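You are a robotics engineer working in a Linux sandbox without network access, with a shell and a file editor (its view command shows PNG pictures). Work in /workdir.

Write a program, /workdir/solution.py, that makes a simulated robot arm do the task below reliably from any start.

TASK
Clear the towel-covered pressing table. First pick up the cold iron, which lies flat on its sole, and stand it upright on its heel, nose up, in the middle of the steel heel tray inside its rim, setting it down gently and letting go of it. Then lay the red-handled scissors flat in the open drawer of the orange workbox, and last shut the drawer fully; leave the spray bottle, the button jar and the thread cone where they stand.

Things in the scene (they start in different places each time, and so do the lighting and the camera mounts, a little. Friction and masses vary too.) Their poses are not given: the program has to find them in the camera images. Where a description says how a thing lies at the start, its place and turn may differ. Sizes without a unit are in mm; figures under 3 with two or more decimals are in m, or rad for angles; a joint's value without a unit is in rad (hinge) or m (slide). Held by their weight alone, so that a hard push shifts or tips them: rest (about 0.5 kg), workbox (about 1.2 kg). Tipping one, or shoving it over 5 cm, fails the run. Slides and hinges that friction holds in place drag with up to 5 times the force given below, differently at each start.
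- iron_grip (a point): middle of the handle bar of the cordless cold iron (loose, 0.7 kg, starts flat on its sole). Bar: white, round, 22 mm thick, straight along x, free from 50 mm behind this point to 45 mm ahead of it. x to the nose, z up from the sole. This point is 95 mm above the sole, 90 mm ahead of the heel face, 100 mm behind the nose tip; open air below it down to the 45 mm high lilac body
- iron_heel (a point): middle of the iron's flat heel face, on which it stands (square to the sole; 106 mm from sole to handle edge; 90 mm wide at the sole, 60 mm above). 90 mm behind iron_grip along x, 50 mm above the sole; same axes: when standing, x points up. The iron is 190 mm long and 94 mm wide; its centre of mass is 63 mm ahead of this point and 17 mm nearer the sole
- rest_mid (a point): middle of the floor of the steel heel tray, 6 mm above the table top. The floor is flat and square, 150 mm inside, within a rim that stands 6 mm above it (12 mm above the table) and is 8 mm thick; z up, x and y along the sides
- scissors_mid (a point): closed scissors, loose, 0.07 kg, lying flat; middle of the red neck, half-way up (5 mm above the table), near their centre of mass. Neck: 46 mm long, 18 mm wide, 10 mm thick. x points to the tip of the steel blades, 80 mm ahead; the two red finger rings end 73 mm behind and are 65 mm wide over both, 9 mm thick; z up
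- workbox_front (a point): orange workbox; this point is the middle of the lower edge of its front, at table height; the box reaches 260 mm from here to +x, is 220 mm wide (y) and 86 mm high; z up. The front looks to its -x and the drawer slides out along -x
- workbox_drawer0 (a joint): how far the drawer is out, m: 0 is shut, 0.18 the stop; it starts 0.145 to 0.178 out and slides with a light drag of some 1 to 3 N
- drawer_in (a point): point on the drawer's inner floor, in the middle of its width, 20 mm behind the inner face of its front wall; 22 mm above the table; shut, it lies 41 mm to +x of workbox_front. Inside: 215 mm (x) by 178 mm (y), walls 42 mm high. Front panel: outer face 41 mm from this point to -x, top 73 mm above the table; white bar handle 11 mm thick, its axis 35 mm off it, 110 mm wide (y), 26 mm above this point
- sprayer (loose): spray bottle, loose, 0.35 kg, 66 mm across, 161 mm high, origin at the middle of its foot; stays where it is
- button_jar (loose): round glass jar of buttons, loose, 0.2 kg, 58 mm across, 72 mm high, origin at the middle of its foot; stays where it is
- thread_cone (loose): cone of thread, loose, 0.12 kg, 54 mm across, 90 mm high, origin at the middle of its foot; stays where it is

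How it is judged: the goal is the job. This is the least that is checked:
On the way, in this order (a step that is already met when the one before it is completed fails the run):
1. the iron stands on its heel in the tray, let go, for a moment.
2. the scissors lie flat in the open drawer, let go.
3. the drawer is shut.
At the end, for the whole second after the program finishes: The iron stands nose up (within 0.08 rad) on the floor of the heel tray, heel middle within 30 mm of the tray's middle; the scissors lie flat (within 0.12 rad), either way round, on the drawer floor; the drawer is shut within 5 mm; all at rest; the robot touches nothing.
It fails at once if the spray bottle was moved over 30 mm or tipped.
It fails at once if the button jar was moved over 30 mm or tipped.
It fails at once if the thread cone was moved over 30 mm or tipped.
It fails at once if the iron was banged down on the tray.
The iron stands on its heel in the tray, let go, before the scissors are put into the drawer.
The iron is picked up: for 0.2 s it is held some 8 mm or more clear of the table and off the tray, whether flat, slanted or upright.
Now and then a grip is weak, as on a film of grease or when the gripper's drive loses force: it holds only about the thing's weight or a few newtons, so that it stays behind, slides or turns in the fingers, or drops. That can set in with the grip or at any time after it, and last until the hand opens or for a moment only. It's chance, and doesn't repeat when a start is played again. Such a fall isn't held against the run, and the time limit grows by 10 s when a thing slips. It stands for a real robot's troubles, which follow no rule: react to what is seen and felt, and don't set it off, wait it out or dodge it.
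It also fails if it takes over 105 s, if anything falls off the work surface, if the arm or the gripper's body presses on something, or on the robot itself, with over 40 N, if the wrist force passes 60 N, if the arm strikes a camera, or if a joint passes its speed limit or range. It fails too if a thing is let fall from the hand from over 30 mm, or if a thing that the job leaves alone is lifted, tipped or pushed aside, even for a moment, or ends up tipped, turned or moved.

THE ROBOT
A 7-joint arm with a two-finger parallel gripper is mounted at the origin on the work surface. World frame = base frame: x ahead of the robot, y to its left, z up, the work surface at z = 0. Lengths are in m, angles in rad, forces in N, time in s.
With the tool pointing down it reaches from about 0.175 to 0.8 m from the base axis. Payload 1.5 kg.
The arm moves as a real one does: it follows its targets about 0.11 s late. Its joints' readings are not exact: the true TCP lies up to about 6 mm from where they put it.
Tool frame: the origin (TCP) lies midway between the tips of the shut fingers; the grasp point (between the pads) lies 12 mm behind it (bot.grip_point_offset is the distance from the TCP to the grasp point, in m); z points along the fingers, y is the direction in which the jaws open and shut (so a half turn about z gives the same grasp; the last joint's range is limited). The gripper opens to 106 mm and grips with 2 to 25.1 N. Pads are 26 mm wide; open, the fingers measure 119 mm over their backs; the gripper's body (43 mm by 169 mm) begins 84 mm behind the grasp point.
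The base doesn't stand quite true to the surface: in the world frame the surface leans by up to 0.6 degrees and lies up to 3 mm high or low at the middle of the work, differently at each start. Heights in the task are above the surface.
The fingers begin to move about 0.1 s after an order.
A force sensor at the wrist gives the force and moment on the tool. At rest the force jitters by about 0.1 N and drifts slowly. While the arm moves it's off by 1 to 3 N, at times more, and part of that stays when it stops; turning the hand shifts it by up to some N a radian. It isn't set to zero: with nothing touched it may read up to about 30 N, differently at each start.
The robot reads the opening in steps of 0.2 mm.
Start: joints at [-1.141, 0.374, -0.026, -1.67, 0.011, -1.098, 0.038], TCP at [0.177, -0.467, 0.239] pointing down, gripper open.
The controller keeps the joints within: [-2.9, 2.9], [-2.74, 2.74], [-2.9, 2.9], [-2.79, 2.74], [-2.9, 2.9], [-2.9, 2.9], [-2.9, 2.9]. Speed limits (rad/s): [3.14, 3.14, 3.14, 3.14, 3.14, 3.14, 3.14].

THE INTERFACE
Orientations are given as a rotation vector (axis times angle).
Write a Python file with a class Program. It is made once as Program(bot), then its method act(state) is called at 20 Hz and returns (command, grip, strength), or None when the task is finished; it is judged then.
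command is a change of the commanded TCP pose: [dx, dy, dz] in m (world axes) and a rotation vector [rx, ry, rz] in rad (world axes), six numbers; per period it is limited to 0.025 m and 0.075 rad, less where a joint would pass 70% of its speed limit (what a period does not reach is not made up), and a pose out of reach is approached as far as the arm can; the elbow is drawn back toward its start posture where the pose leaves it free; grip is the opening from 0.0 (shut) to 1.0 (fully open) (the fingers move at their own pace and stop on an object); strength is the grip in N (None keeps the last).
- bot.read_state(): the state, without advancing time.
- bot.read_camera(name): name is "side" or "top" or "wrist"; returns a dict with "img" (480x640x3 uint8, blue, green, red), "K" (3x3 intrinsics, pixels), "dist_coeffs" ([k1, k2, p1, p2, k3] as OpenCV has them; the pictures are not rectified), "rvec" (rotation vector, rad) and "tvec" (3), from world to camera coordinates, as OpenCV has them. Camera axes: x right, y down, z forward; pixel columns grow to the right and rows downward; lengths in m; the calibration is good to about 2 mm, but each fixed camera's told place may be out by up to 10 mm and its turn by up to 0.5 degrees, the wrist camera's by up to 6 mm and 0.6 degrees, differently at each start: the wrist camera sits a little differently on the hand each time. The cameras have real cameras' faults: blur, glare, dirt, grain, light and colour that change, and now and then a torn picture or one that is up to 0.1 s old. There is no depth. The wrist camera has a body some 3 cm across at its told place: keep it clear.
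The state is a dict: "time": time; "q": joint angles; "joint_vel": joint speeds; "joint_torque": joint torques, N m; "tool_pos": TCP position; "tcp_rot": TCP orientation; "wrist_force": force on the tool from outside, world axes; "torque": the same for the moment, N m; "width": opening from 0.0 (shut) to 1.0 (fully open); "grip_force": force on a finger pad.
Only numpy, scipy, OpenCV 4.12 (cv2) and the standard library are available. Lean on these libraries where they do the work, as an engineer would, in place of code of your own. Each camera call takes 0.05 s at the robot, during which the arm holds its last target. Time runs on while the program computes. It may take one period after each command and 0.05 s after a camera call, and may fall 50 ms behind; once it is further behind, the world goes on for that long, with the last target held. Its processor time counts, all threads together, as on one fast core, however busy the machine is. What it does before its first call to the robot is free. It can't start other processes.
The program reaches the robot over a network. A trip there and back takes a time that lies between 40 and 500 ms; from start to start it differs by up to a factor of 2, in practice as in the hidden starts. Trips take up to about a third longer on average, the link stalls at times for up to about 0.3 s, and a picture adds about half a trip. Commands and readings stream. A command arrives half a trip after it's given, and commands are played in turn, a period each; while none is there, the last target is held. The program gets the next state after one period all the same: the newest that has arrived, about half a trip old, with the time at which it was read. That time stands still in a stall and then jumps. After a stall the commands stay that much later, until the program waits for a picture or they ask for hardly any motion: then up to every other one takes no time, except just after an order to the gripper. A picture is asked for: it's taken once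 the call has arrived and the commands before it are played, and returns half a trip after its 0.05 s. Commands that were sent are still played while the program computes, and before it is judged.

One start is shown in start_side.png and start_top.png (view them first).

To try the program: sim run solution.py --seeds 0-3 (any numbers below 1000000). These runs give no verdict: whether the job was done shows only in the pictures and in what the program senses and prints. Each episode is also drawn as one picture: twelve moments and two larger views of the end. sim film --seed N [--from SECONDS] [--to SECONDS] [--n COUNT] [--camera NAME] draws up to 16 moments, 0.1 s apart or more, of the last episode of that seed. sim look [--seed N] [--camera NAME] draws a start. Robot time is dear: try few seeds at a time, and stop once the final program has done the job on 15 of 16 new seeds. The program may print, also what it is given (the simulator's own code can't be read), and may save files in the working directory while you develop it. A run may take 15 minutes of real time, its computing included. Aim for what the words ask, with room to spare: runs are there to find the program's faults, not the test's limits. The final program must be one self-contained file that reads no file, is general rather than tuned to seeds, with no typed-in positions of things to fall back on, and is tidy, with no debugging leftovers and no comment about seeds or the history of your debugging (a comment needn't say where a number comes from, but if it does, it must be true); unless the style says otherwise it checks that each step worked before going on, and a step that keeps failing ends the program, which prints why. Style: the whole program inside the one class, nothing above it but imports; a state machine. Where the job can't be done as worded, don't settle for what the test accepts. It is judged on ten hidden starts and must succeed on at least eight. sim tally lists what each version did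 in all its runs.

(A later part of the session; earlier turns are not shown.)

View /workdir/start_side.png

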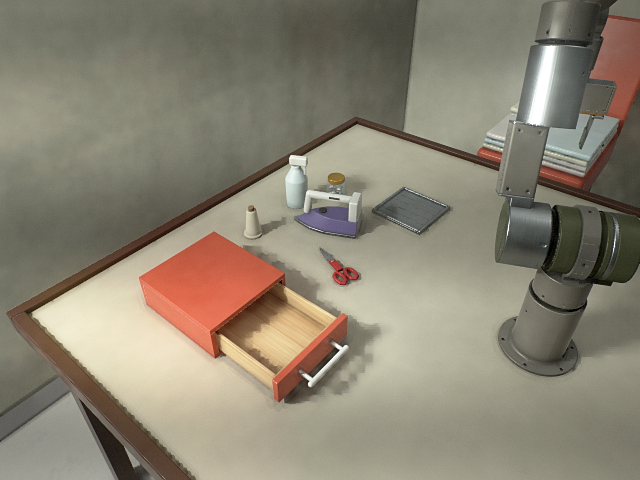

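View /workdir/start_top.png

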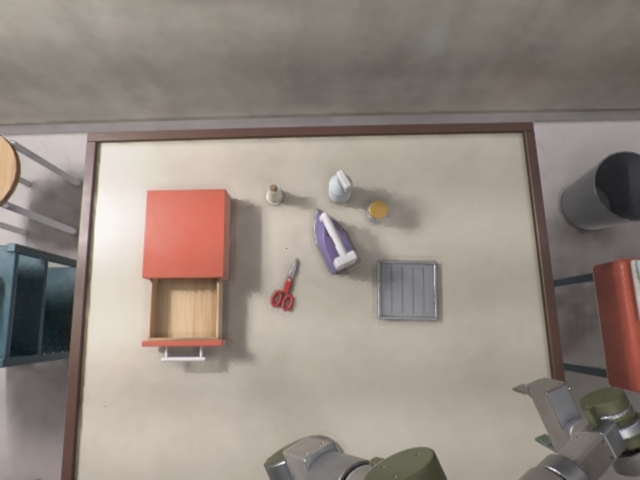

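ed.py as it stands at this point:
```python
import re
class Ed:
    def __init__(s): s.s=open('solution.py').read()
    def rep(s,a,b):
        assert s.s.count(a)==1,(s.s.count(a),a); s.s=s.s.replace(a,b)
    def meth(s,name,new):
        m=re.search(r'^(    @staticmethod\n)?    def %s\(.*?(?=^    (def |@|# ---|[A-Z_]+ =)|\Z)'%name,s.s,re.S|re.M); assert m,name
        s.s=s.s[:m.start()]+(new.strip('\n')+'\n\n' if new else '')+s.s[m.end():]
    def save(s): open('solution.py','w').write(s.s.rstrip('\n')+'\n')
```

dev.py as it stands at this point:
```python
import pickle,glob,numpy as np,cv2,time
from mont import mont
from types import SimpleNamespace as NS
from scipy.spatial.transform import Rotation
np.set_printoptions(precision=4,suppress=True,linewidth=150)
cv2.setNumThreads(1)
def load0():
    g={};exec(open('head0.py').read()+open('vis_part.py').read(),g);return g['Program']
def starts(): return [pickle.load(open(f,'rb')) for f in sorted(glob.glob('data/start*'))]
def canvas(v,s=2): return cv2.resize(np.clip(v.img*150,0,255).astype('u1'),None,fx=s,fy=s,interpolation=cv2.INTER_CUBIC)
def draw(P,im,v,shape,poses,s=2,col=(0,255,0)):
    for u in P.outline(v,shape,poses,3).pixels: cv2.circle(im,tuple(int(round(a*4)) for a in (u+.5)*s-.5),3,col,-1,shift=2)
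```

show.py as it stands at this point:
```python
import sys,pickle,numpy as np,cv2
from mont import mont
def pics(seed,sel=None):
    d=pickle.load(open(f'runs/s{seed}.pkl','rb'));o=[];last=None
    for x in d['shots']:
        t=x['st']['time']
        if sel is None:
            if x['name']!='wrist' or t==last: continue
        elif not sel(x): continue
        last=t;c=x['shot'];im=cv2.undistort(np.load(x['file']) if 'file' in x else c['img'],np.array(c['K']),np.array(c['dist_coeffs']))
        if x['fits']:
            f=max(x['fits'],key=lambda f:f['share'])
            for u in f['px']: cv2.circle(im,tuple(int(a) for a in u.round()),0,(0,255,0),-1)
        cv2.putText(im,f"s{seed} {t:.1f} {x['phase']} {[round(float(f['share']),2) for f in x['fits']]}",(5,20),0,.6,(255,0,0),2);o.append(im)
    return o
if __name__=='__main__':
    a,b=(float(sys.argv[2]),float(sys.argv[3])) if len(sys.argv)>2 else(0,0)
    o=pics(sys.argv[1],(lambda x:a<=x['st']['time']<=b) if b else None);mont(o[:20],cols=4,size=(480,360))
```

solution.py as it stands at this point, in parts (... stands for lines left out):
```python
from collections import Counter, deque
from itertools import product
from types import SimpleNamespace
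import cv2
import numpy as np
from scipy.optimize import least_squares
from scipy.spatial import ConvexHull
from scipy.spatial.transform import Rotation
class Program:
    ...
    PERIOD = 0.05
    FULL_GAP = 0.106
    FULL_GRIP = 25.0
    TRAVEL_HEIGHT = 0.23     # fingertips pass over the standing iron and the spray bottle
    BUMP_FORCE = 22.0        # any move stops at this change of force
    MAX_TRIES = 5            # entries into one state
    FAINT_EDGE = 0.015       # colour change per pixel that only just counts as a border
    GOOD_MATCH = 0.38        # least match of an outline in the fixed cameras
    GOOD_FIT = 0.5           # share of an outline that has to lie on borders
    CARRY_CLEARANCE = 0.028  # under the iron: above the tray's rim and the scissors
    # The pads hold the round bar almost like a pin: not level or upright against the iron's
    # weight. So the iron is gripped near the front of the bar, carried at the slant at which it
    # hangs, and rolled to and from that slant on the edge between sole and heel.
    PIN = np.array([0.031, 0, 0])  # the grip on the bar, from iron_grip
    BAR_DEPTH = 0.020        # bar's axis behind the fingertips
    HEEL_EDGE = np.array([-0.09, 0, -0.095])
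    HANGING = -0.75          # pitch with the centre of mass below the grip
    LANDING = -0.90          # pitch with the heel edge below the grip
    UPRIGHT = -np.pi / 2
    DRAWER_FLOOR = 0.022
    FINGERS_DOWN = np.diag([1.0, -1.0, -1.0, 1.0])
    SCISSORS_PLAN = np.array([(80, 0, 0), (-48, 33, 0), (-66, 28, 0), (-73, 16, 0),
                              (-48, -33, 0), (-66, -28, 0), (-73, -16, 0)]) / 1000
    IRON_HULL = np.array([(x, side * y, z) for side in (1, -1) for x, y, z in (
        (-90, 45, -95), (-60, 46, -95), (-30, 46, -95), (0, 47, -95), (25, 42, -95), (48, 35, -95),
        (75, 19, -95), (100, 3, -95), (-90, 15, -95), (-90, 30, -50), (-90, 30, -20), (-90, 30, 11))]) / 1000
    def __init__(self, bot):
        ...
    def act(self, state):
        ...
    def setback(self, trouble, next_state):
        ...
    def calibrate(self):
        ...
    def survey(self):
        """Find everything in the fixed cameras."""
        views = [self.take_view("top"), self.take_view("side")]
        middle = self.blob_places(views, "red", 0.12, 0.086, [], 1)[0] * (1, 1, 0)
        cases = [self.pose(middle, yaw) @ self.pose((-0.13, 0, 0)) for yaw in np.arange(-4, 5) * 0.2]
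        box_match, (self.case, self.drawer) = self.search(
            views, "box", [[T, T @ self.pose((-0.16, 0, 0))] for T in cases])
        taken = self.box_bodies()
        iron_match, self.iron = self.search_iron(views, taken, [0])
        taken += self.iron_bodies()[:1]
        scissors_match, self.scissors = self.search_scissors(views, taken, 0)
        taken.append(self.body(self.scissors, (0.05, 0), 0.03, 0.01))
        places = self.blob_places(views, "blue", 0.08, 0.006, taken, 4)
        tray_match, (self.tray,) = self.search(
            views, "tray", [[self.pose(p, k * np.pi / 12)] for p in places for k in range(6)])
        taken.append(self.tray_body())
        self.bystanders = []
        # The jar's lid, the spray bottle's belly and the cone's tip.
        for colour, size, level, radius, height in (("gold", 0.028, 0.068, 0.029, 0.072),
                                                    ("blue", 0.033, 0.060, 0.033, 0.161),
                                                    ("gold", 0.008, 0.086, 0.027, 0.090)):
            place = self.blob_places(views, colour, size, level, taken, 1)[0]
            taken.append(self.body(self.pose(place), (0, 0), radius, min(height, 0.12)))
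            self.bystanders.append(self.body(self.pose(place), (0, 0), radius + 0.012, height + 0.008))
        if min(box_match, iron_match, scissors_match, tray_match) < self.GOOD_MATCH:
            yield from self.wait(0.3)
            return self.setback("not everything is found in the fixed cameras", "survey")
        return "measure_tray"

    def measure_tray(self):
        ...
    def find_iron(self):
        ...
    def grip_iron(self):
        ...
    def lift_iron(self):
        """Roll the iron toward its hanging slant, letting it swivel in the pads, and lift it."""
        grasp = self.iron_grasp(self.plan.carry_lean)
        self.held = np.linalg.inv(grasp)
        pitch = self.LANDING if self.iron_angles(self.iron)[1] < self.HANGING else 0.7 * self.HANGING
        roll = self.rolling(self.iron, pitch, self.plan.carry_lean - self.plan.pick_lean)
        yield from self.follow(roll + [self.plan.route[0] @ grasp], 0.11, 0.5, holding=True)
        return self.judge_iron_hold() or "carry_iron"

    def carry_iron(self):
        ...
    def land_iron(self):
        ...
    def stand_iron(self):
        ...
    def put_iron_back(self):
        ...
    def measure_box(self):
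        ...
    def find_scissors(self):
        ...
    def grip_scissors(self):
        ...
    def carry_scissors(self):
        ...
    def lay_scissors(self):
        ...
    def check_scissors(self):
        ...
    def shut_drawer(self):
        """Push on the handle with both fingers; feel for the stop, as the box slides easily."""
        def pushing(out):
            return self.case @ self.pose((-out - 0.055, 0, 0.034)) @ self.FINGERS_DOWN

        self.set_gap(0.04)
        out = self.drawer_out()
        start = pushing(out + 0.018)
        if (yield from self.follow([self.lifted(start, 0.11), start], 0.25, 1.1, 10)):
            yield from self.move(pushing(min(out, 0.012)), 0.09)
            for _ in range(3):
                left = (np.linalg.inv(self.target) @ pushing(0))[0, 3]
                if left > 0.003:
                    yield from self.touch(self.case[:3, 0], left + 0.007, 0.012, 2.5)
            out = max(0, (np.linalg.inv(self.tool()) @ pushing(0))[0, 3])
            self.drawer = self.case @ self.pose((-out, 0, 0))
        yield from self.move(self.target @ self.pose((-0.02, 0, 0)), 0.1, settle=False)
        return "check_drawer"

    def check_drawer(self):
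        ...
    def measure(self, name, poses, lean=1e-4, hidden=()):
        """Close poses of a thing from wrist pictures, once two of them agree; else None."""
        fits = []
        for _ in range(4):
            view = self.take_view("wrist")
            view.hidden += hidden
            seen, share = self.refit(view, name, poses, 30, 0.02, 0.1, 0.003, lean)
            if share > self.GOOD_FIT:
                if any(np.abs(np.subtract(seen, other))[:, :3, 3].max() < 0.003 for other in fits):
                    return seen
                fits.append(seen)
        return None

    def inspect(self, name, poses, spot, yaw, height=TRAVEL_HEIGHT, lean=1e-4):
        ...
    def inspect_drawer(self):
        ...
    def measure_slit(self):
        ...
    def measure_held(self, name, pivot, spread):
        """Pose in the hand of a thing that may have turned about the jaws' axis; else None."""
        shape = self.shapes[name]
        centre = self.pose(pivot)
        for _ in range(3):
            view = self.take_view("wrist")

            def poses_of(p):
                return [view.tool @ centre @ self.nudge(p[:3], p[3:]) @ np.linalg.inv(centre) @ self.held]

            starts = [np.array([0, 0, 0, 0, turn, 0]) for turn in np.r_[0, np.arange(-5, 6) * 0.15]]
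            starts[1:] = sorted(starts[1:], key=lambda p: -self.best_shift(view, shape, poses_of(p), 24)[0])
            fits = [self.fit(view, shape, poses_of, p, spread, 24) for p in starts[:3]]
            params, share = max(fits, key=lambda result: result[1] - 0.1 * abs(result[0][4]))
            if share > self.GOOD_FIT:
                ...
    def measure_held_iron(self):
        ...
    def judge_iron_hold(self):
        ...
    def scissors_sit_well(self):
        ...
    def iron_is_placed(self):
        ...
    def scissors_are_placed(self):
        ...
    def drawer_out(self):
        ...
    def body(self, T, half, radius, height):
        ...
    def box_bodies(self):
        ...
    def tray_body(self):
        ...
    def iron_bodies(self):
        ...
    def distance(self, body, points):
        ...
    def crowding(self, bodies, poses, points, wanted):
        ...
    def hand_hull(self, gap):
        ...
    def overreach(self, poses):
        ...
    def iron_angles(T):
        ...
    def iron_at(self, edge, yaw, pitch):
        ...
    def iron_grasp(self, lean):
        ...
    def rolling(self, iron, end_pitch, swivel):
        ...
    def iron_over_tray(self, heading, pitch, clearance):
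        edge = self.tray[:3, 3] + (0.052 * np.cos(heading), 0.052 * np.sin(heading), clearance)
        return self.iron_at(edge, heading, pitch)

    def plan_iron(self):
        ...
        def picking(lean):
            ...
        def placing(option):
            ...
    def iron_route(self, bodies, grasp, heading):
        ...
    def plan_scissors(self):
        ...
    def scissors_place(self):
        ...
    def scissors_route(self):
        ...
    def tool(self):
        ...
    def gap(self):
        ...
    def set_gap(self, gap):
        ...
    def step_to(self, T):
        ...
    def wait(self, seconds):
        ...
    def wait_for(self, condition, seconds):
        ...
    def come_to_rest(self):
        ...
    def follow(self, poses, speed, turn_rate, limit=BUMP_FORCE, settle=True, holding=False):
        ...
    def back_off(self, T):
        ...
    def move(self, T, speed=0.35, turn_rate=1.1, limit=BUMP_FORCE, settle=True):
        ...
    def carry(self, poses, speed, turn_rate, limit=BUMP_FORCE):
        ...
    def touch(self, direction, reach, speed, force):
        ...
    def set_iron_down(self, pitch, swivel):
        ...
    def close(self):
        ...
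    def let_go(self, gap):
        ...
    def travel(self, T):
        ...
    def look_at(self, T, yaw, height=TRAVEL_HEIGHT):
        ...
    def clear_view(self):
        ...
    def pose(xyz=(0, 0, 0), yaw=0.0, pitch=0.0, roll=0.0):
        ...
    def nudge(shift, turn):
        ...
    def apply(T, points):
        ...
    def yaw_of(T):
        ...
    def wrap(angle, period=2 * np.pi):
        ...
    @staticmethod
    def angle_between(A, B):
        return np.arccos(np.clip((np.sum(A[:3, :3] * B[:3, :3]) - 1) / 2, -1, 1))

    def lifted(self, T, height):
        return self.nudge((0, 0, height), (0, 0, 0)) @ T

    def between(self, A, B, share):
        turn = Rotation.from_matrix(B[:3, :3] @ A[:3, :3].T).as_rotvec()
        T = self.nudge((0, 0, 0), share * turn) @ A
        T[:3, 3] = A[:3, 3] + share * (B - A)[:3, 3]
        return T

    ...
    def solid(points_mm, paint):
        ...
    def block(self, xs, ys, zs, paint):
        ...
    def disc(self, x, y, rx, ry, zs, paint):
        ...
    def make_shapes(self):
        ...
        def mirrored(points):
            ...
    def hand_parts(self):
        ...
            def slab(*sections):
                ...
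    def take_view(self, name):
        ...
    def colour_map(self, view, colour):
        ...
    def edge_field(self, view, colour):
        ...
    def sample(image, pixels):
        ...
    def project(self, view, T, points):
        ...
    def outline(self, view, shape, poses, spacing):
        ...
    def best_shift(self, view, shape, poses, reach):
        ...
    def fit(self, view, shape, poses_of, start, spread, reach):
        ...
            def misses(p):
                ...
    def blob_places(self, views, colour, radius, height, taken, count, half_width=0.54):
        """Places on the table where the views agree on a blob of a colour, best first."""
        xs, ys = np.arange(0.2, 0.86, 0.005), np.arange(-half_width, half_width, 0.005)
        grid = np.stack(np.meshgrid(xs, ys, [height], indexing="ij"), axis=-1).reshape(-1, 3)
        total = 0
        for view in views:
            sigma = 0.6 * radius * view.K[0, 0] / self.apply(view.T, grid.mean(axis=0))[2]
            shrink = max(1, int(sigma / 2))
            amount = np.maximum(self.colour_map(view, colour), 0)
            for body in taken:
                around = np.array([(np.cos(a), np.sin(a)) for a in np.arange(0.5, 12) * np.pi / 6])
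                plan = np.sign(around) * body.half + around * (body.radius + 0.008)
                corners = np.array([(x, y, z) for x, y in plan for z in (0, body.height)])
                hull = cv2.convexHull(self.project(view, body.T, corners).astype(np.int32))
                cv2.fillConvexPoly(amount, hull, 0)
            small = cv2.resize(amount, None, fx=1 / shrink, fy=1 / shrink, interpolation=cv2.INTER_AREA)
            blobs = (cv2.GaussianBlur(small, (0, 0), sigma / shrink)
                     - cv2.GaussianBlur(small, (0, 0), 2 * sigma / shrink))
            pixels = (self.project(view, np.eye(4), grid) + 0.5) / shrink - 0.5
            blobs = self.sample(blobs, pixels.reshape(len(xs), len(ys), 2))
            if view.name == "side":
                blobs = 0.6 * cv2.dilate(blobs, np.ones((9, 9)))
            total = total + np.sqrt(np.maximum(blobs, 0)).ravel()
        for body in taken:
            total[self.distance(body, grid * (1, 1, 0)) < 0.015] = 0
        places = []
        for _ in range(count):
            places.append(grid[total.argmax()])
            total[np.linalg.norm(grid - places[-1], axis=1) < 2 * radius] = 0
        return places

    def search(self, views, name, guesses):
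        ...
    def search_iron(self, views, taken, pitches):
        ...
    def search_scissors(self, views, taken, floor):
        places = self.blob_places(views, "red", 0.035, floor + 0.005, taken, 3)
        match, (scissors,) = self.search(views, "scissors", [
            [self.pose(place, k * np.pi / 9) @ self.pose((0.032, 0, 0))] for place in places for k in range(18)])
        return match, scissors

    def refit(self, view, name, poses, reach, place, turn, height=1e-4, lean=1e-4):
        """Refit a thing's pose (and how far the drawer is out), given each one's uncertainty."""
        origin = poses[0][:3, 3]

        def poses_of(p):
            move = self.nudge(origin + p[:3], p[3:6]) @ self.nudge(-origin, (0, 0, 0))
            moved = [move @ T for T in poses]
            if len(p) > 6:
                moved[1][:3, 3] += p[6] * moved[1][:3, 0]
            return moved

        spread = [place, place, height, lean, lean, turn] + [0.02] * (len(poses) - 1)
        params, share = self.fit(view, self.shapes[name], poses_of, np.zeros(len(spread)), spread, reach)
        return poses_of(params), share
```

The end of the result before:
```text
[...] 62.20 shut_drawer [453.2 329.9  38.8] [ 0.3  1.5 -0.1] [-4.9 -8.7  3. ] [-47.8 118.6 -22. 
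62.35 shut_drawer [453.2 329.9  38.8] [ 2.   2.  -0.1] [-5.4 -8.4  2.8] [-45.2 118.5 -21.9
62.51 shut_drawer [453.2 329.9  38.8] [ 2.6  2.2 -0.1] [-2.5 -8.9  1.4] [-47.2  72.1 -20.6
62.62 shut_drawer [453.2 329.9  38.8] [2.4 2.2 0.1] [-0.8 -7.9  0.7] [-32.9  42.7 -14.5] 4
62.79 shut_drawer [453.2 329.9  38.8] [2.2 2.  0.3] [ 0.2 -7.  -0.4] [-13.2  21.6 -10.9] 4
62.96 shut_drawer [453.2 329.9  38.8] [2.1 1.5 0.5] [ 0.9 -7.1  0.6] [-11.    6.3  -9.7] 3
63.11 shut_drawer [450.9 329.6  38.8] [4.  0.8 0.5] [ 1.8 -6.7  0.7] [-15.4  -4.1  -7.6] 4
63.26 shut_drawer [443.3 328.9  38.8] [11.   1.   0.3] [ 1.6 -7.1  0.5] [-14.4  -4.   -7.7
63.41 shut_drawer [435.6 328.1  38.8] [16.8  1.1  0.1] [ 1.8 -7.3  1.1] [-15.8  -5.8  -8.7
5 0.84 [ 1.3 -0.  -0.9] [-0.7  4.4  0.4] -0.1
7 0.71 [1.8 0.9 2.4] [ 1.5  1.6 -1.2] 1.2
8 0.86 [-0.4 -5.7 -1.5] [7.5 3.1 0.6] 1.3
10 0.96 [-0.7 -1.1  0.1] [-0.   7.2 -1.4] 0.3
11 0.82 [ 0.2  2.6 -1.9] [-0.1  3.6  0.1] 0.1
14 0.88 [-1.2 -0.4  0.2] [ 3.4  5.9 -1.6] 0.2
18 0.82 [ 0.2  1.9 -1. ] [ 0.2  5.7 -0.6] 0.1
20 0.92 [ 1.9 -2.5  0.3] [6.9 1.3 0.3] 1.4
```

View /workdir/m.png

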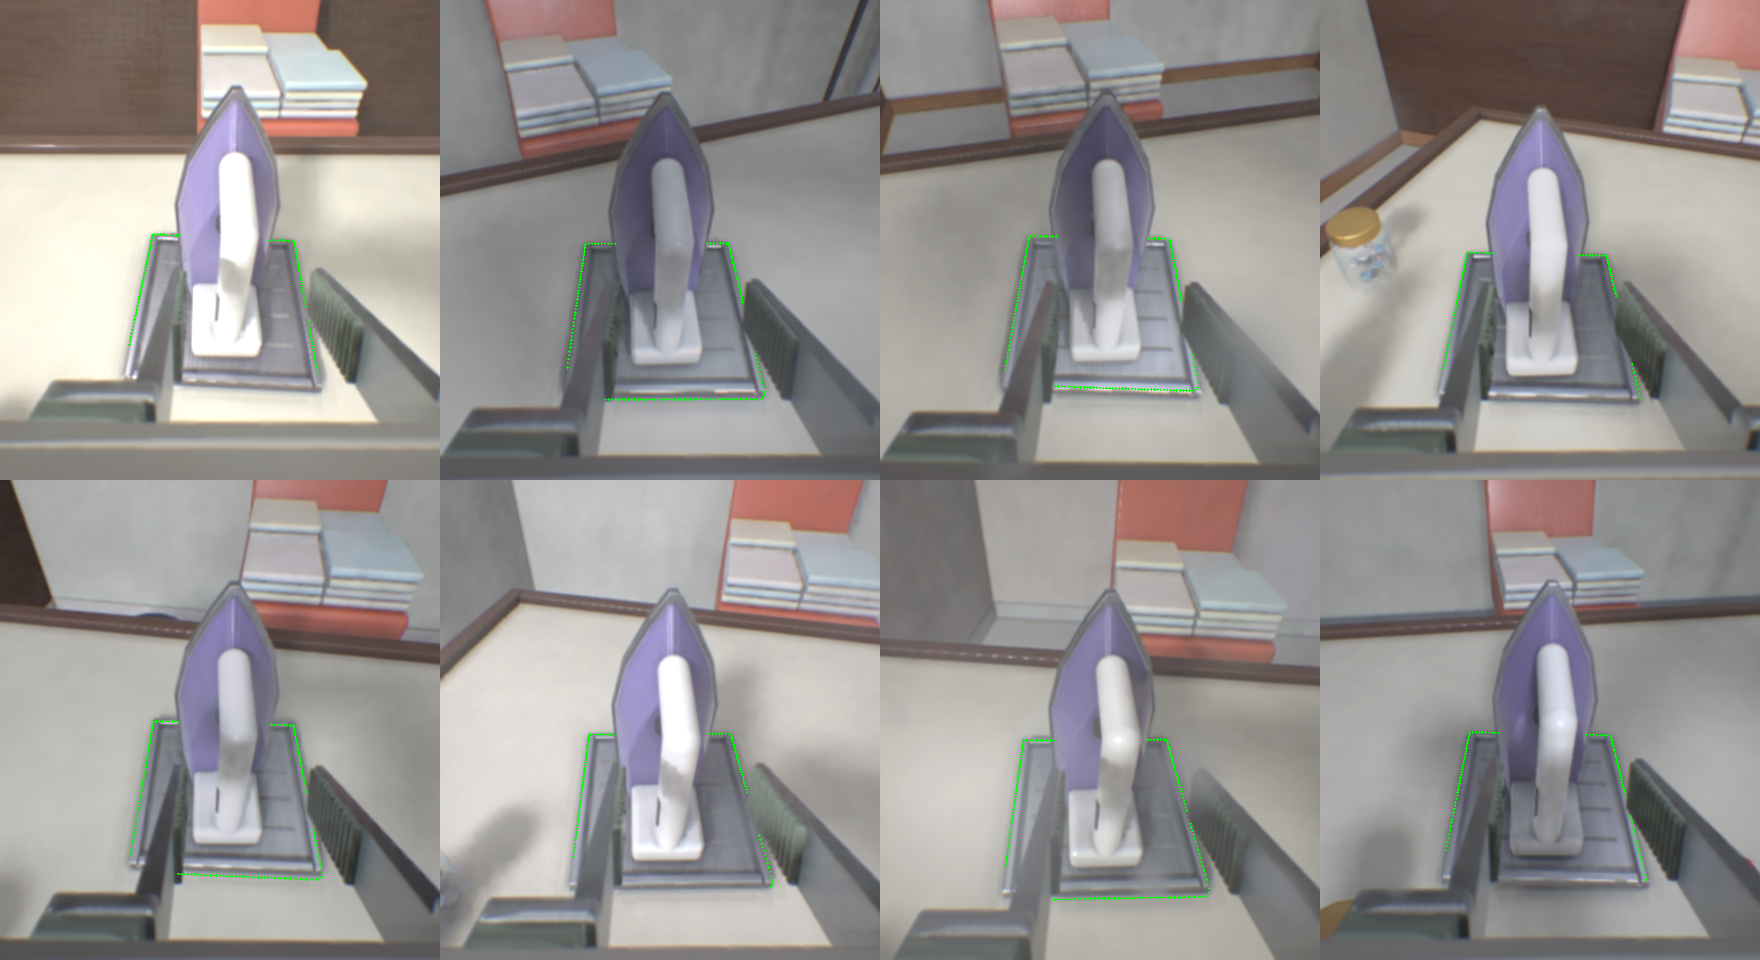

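```bash
cd /workdir; python3 - <<'E'
from ed import Ed
e=Ed()
e.rep("(0.052 * np.cos(heading), 0.052 * np.sin(heading), clearance)","(0.056 * np.cos(heading), 0.056 * np.sin(heading), clearance)")
e.rep('''        """Push on the handle with both fingers; feel for the stop, as the box slides easily."""''','''        """Push on the handle with both fingers and feel for the stop.

        The box slides easily, so the fingers also wipe downward, which loads it onto the table."""''')
e.rep("(-out - 0.055, 0, 0.034)","(-out - 0.055, 0, 0.018 + 0.095 * out)")
e.rep("min(out, 0.012)), 0.09)","min(out, 0.010)), 0.09)")
e.rep("left + 0.007, 0.012, 2.5)","left + 0.007, 0.009, 2.5)")
e.rep("self.lifted(start, 0.11)","self.lifted(start, 0.12)")
e.rep('''        yield from self.follow(roll + [self.plan.route[0] @ grasp], 0.11, 0.5, holding=True)
        return self.judge_iron_hold() or''','''        self.strength = self.FULL_GRIP / 2
        yield from self.follow(roll, 0.11, 0.5, settle=False, holding=True)
        self.strength = self.FULL_GRIP
        yield from self.carry(self.plan.route[:1], 0.11, 0.5)
        return self.judge_iron_hold() or''')
e.save()
E
cat > t8.py <<'E'
from dev import *
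import solution,sys
class Bot:
    def read_state(s): return s.d['st']
    def read_camera(s,n): return s.d[n]
D=starts()
for f in sorted(glob.glob('runs/s*.pkl')):
    sh=pickle.load(open(f,'rb'))['shots'];d={'st':sh[0]['st']}
    if int(f[6:-4])<24 and f!='runs/s11.pkl': continue
    for x in sh[:3]: d[x['name']]=dict(x['shot'],img=np.load(x['file']))
    if len(d)==4: D.append(d)
if len(sys.argv)>1: D=D[int(sys.argv[1]):]
ims=[]
for d in D:
    b=Bot();b.d=d;M=[]
    class Q(solution.Program):
        def search(s,*a):
            r=super().search(*a);M.append(round(float(r[0]),2));return r
    P=Q(b);t=time.time()
    for _ in P.survey(): pass
    print(len(ims),M,round(time.time()-t,2),np.array([x.T[:2,3] for x in P.bystanders]).ravel().round(2))
    v=P.take_view('top');im=canvas(v,1)
    for k,T in(('box',[P.case,P.drawer]),('iron',[P.iron]),('scissors',[P.scissors]),('tray',[P.tray])): draw(P,im,v,P.shapes[k],T,1)
    for x,c in zip(P.bystanders,((0,0,255),(255,0,0),(255,0,255))): cv2.circle(im,tuple(P.project(v,x.T,np.array([[0,0,.06]]))[0].astype(int).tolist()),12,c,1)
    cv2.putText(im,str(len(ims)),(80,360),0,.6,(0,0,0));ims.append(im[130:370,80:530])
mont(ims,cols=5,size=(384,205))
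E
OMP_NUM_THREADS=1 python3 t8.py
```

View /workdir/m.png

```text
0 [0.94, 0.81, 0.69, 0.83] 1.95 [ 0.75 -0.17  0.76 -0.05  0.73  0.11]
1 [0.89, 0.82, 0.51, 0.83] 1.9 [ 0.7  -0.1   0.74  0.03  0.74  0.13]
2 [0.93, 0.82, 0.51, 0.81] 1.89 [ 0.78 -0.16  0.72 -0.06  0.72  0.16]
3 [0.94, 0.84, 0.62, 0.8] 2.05 [ 0.7  -0.15  0.75 -0.    0.74  0.09]
4 [0.88, 0.77, 0.66, 0.74] 2.01 [ 0.76 -0.17  0.76 -0.01  0.69  0.12]
5 [0.89, 0.83, 0.63, 0.77] 1.88 [ 0.75 -0.18  0.74 -0.09  0.72  0.12]
6 [0.93, 0.82, 0.65, 0.78] 1.59 [ 0.75 -0.16  0.73 -0.01  0.75  0.13]
7 [0.94, 0.84, 0.65, 0.83] 1.61 [ 0.73 -0.2   0.75 -0.03  0.74  0.07]
8 [0.91, 0.82, 0.59, 0.87] 1.51 [ 0.74 -0.21  0.74 -0.    0.81  0.13]
9 [0.81, 0.81, 0.63, 0.81] 1.32 [ 0.78 -0.13  0.76 -0.03  0.74  0.13]
10 [0.94, 0.83, 0.66, 0.8] 1.9 [ 0.86 -0.2   0.78  0.    0.72  0.08]
11 [0.82, 0.8, 0.54, 0.73] 1.8 [ 0.69 -0.16  0.73 -0.04  0.75  0.08]
12 [0.92, 0.82, 0.64, 0.77] 2.01 [ 0.75 -0.13  0.78 -0.01  0.74  0.11]
13 [0.95, 0.82, 0.64, 0.81] 1.93 [ 0.77 -0.17  0.71 -0.    0.74  0.16]
14 [0.93, 0.78, 0.67, 0.82] 1.78 [ 0.76 -0.17  0.7  -0.01  0.68  0.08]
15 [0.93, 0.79, 0.58, 0.85] 1.91 [ 0.76 -0.14  0.79 -0.04  0.83  0.06]
16 [0.94, 0.8, 0.67, 0.8] 1.8 [ 0.71 -0.17  0.75 -0.07  0.73  0.09]
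17 [0.91, 0.78, 0.67, 0.72] 1.16 [ 0.73 -0.17  0.73 -0.04  0.7   0.13]
18 [0.92, 0.8, 0.65, 0.82] 1.12 [ 0.75 -0.16  0.77  0.03  0.62  0.18]
19 [0.95, 0.84, 0.65, 0.77] 1.15 [ 0.76 -0.18  0.71  0.03  0.72  0.15]
20 [0.75, 0.75, 0.59, 0.71] 1.13 [ 0.75 -0.19  0.79 -0.06  0.76  0.15]
21 [0.95, 0.83, 0.64, 0.86] 1.16 [ 0.72 -0.16  0.72 -0.06  0.72  0.13]
22 [0.95, 0.8, 0.66, 0.82] 1.16 [ 0.7  -0.15  0.71  0.03  0.75  0.14]
23 [0.94, 0.83, 0.67, 0.84] 1.23 [ 0.76 -0.17  0.72 -0.03  0.72  0.13]
0.3 s, calibrate: not everything is found in the fixed cameras
24 [0.37, 0.8, 0.57, 0.75] 1.16 [ 0.69 -0.16  0.73 -0.04  0.75  0.08]
25 [0.92, 0.83, 0.64, 0.79] 1.32 [ 0.69 -0.08  0.76  0.04  0.75  0.13]
26 [0.64, 0.77, 0.61, 0.68] 1.54 [ 0.76 -0.17  0.71 -0.02  0.74  0.06]
27 [0.9, 0.84, 0.64, 0.78] 1.19 [ 0.75 -0.18  0.75  0.    0.68  0.09]
28 [0.93, 0.83, 0.67, 0.76] 1.25 [ 0.72 -0.17  0.74 -0.06  0.75  0.05]
29 [0.94, 0.84, 0.41, 0.82] 1.16 [ 0.75 -0.18  0.76  0.04  0.86  0.27]
30 [0.94, 0.82, 0.64, 0.83] 1.2 [ 0.71 -0.19  0.78 -0.08  0.76  0.12]
31 [0.94, 0.84, 0.67, 0.85] 1.22 [ 0.75 -0.11  0.75  0.03  0.69  0.1 ]
32 [0.89, 0.85, 0.67, 0.85] 1.39 [ 0.75 -0.15  0.73 -0.03  0.73  0.07]
33 [0.94, 0.81, 0.65, 0.82] 1.7 [ 0.72 -0.13  0.79 -0.02  0.69  0.09]
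34 [0.94, 0.82, 0.6, 0.81] 1.22 [ 0.75 -0.14  0.74 -0.01  0.74  0.13]
35 [0.91, 0.84, 0.66, 0.8] 1.25 [ 0.76 -0.14  0.74 -0.03  0.69  0.13]
36 [0.91, 0.84, 0.65, 0.77] 1.24 [ 0.74 -0.2   0.77 -0.07  0.76  0.19]
```

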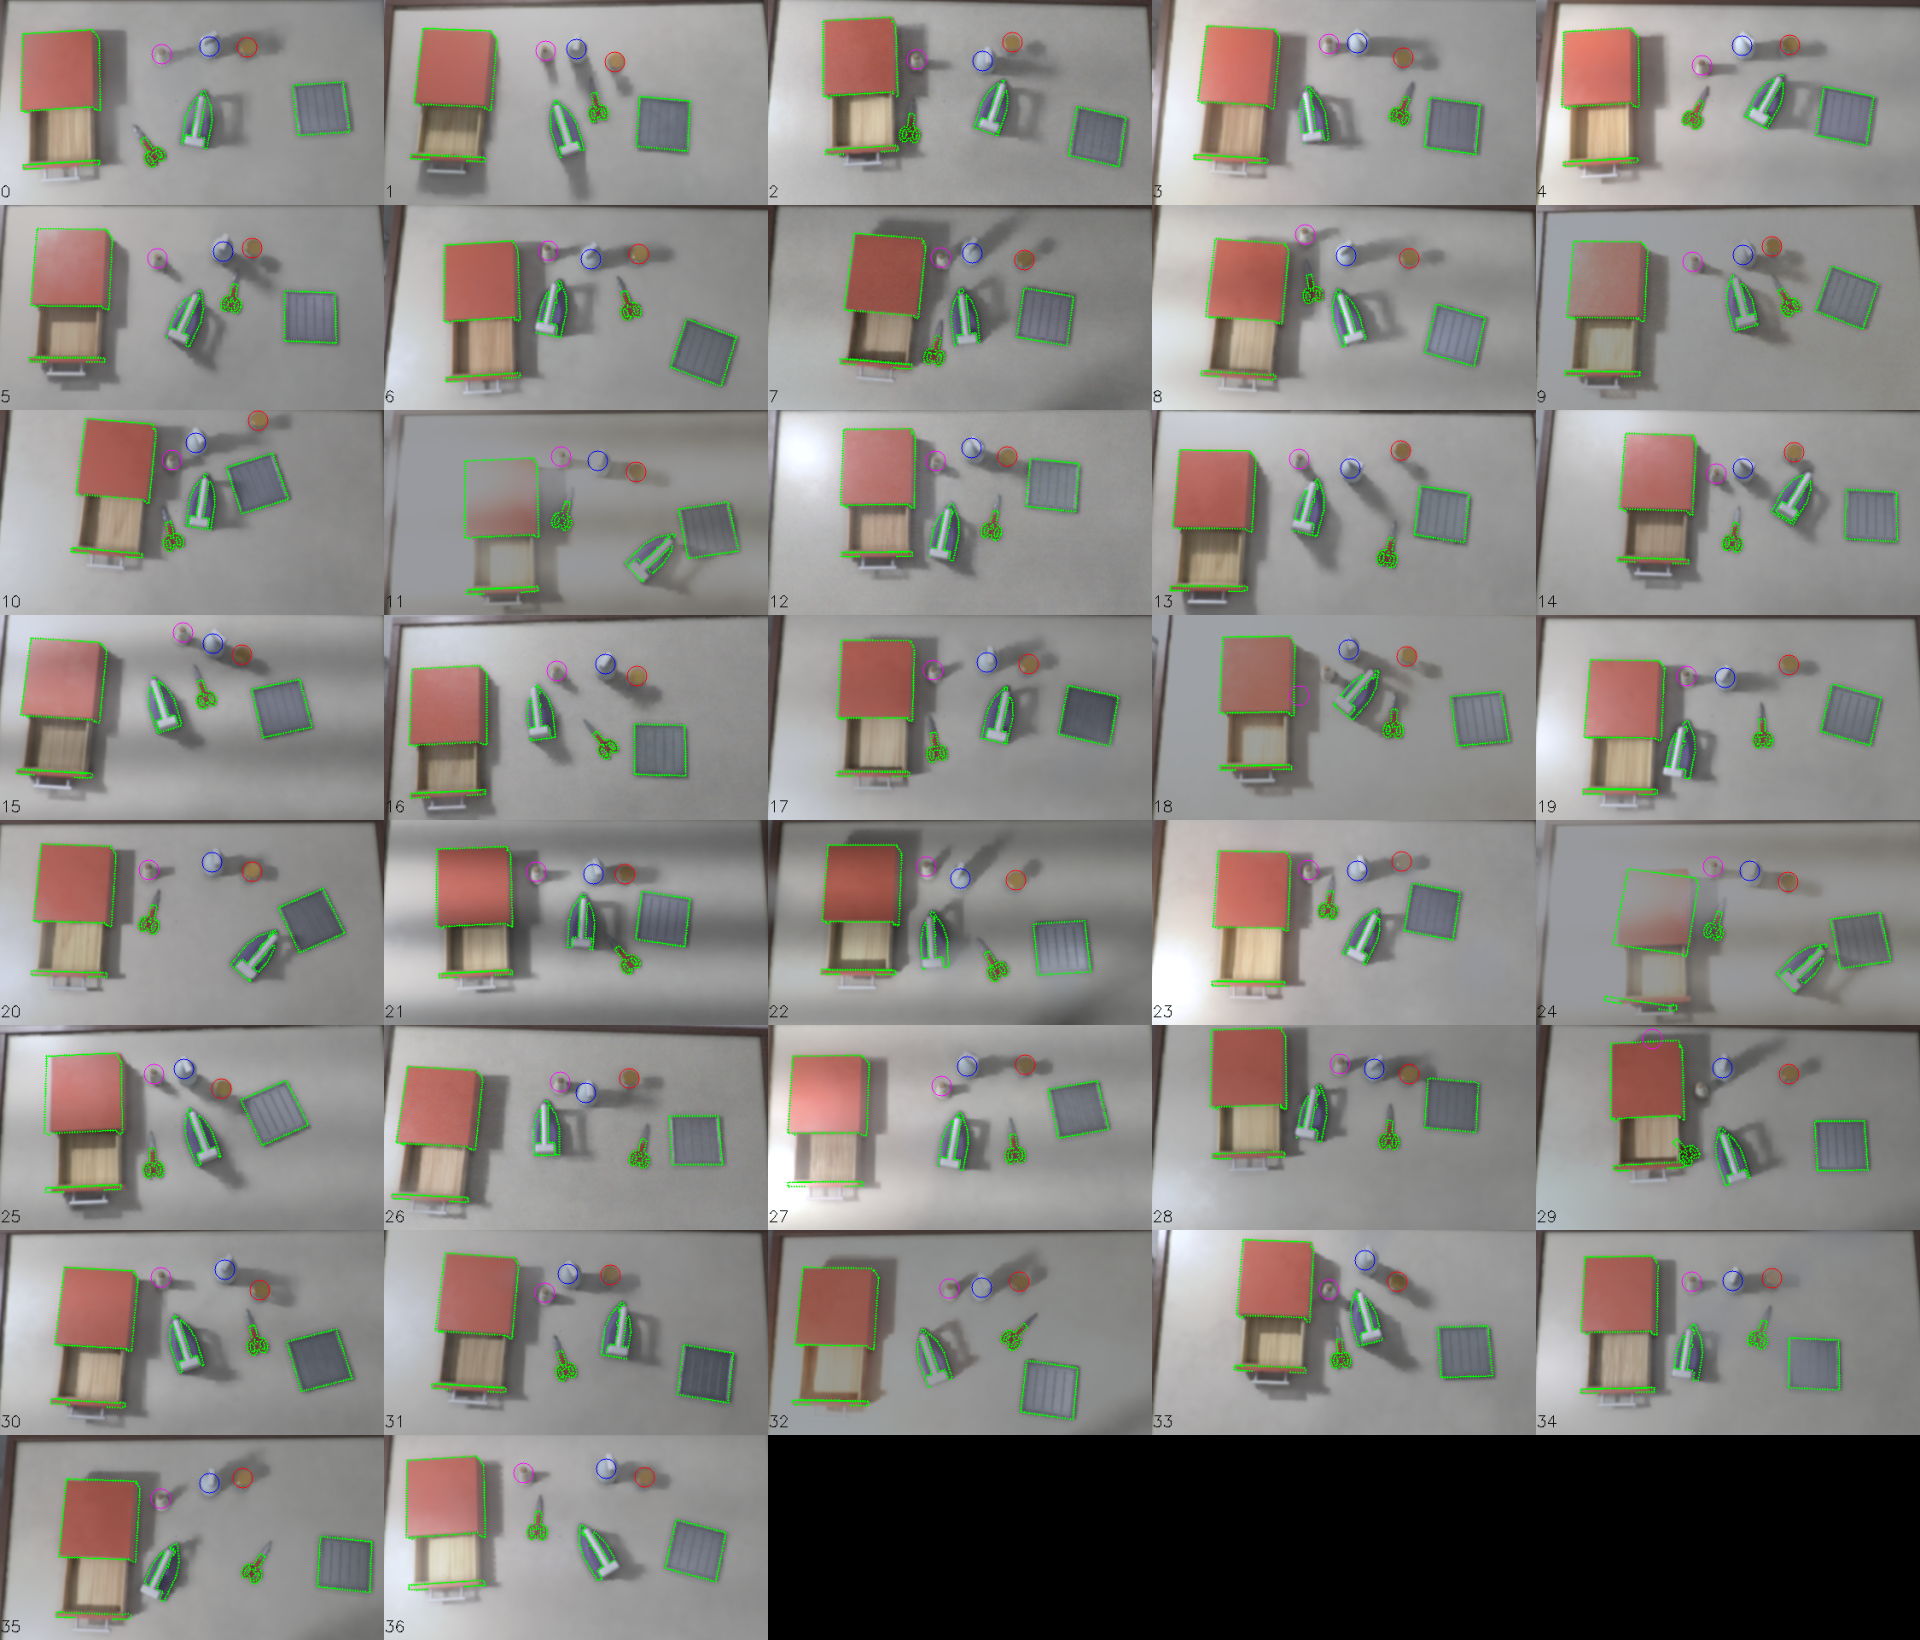

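```bash
cd /workdir; python3 - <<'E'
from ed import Ed
e=Ed()
e.meth('search','''
    def search(self, views, name, guesses, reach=14):
        """The guess (a list of poses) that best matches the fixed views, refitted, and its match."""
        shape = self.shapes[name]
        first = [self.best_shift(views[0], shape, poses, reach)[0] for poses in guesses]
        results = []
        for i in np.argsort(first)[-4:]:
            for view, trust in zip(views, (0.1, 0)):
                poses = self.refit(view, name, guesses[i], reach, 0.03, 0.3)[0]
                match = np.average([self.best_shift(v, shape, poses, 6)[0] for v in views], weights=(2, 1))
                results.append((match + trust, poses))
        return max(results, key=lambda result: result[0])
''')
e.rep('''for T in cases])
        taken = self.box_bodies()
''','''for T in cases], 30)
        taken = self.box_bodies()
''')
e.rep("(body.radius + 0.008)","(body.radius + (0.02 if view.name == \"side\" else 0.006))")
e.rep('''        places = self.blob_places(views, "red", 0.035, floor + 0.005, taken, 3)''','''        places = self.blob_places(views, "red", 0.03, floor + 0.005, taken, 3)''')
e.rep('''            view.hidden += hidden
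            seen, share = self.refit(view, name, poses, 30, 0.02, 0.1, 0.003, lean)''','''            view.hidden += hidden
            start = max((self.moved(poses, (0, 0, 0), (0, 0, turn)) for turn in np.arange(-4, 5) * 0.12),
                        key=lambda guess: self.best_shift(view, self.shapes[name], guess, 30)[0])
            seen, share = self.refit(view, name, start, 30, 0.02, 0.1, 0.003, lean)''')
e.rep('''        origin = poses[0][:3, 3]

        def poses_of(p):
            move = self.nudge(origin + p[:3], p[3:6]) @ self.nudge(-origin, (0, 0, 0))
            moved = [move @ T for T in poses]
''','''        def poses_of(p):
            moved = self.moved(poses, p[:3], p[3:6])
''')
e.rep('''    def between(self''','''    def moved(self, poses, shift, turn):
        """Poses shifted and turned as one, about the first one's origin."""
        origin = poses[0][:3, 3]
        move = self.nudge(origin + shift, turn) @ self.nudge(-origin, (0, 0, 0))
        return [move @ T for T in poses]

    def between(self''')
e.rep("GOOD_MATCH = 0.38","GOOD_MATCH = 0.40")
e.save()
E
OMP_NUM_THREADS=1 python3 t8.py; python3 -c "
from show import *
mont([cv2.resize(i[130:400,60:400],None,fx=2.5,fy=2.5) for i in pics(34,lambda x:x['name']!='wrist')],'m2.png',cols=2)"
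```

View /workdir/m2.png

```text
0 [0.93, 0.79, 0.68, 0.83] 2.16 [ 0.75 -0.17  0.76 -0.05  0.73  0.11]
1 [0.91, 0.82, 0.56, 0.84] 2.17 [ 0.7  -0.1   0.74  0.03  0.74  0.13]
2 [0.93, 0.81, 0.54, 0.81] 1.88 [ 0.78 -0.16  0.71 -0.06  0.72  0.16]
3 [0.93, 0.84, 0.62, 0.81] 1.28 [ 0.7  -0.15  0.75 -0.    0.74  0.09]
4 [0.89, 0.78, 0.65, 0.78] 1.38 [ 0.76 -0.17  0.76 -0.01  0.69  0.12]
5 [0.89, 0.83, 0.64, 0.8] 1.3 [ 0.75 -0.18  0.74 -0.09  0.72  0.12]
6 [0.93, 0.81, 0.65, 0.79] 1.22 [ 0.75 -0.16  0.73 -0.01  0.75  0.13]
7 [0.94, 0.83, 0.65, 0.83] 1.2 [ 0.73 -0.2   0.75 -0.03  0.74  0.07]
8 [0.91, 0.83, 0.6, 0.87] 1.24 [ 0.74 -0.21  0.74 -0.    0.81  0.13]
9 [0.83, 0.8, 0.65, 0.81] 1.26 [ 0.78 -0.13  0.76 -0.03  0.74  0.13]
10 [0.94, 0.81, 0.65, 0.83] 1.26 [ 0.86 -0.2   0.78  0.    0.72  0.08]
11 [0.81, 0.78, 0.54, 0.75] 1.28 [ 0.69 -0.16  0.73 -0.04  0.75  0.08]
12 [0.92, 0.81, 0.64, 0.77] 1.24 [ 0.75 -0.13  0.78 -0.01  0.84 -0.49]
13 [0.95, 0.82, 0.64, 0.81] 1.23 [ 0.77 -0.17  0.71 -0.    0.74  0.16]
14 [0.93, 0.77, 0.67, 0.82] 1.3 [ 0.76 -0.17  0.7  -0.01  0.68  0.08]
15 [0.93, 0.78, 0.61, 0.85] 1.29 [ 0.76 -0.14  0.79 -0.04  0.83  0.06]
16 [0.93, 0.78, 0.67, 0.8] 1.61 [ 0.71 -0.17  0.75 -0.07  0.73  0.09]
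17 [0.92, 0.78, 0.66, 0.75] 1.97 [ 0.73 -0.17  0.73 -0.04  0.7   0.13]
18 [0.91, 0.8, 0.64, 0.82] 2.12 [ 0.75 -0.16  0.77  0.03  0.7   0.1 ]
19 [0.94, 0.83, 0.65, 0.78] 2.03 [ 0.76 -0.18  0.71  0.03  0.72  0.15]
20 [0.81, 0.77, 0.62, 0.75] 1.35 [ 0.75 -0.19  0.79 -0.06  0.76  0.15]
21 [0.95, 0.83, 0.65, 0.86] 1.24 [ 0.72 -0.16  0.72 -0.06  0.72  0.13]
22 [0.94, 0.77, 0.65, 0.82] 1.25 [ 0.7  -0.15  0.71  0.03  0.75  0.14]
23 [0.93, 0.82, 0.67, 0.85] 1.64 [ 0.76 -0.17  0.72 -0.03  0.72  0.13]
24 [0.79, 0.79, 0.56, 0.76] 1.22 [ 0.69 -0.16  0.73 -0.04  0.75  0.08]
25 [0.92, 0.83, 0.64, 0.8] 1.25 [ 0.69 -0.08  0.76  0.04  0.75  0.13]
26 [0.73, 0.77, 0.61, 0.72] 1.43 [ 0.76 -0.17  0.71 -0.02  0.74  0.06]
27 [0.89, 0.83, 0.63, 0.78] 1.25 [ 0.75 -0.18  0.75  0.    0.68  0.09]
28 [0.93, 0.82, 0.67, 0.77] 1.78 [ 0.72 -0.17  0.74 -0.06  0.75  0.05]
29 [0.93, 0.83, 0.46, 0.82] 1.21 [ 0.75 -0.18  0.76  0.04  0.7   0.11]
30 [0.93, 0.82, 0.63, 0.83] 1.26 [ 0.71 -0.19  0.78 -0.08  0.76  0.12]
31 [0.93, 0.83, 0.66, 0.85] 1.24 [ 0.75 -0.11  0.75  0.03  0.69  0.1 ]
32 [0.86, 0.84, 0.67, 0.85] 1.23 [ 0.75 -0.15  0.73 -0.03  0.73  0.07]
33 [0.94, 0.81, 0.64, 0.82] 1.26 [ 0.72 -0.13  0.79 -0.02  0.69  0.09]
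34 [0.93, 0.8, 0.59, 0.8] 1.61 [ 0.75 -0.14  0.74 -0.01  0.74  0.13]
35 [0.91, 0.84, 0.66, 0.81] 2.0 [ 0.76 -0.14  0.74 -0.03  0.69  0.13]
36 [0.9, 0.84, 0.65, 0.79] 2.15 [ 0.74 -0.2   0.77 -0.07  0.76  0.19]
```

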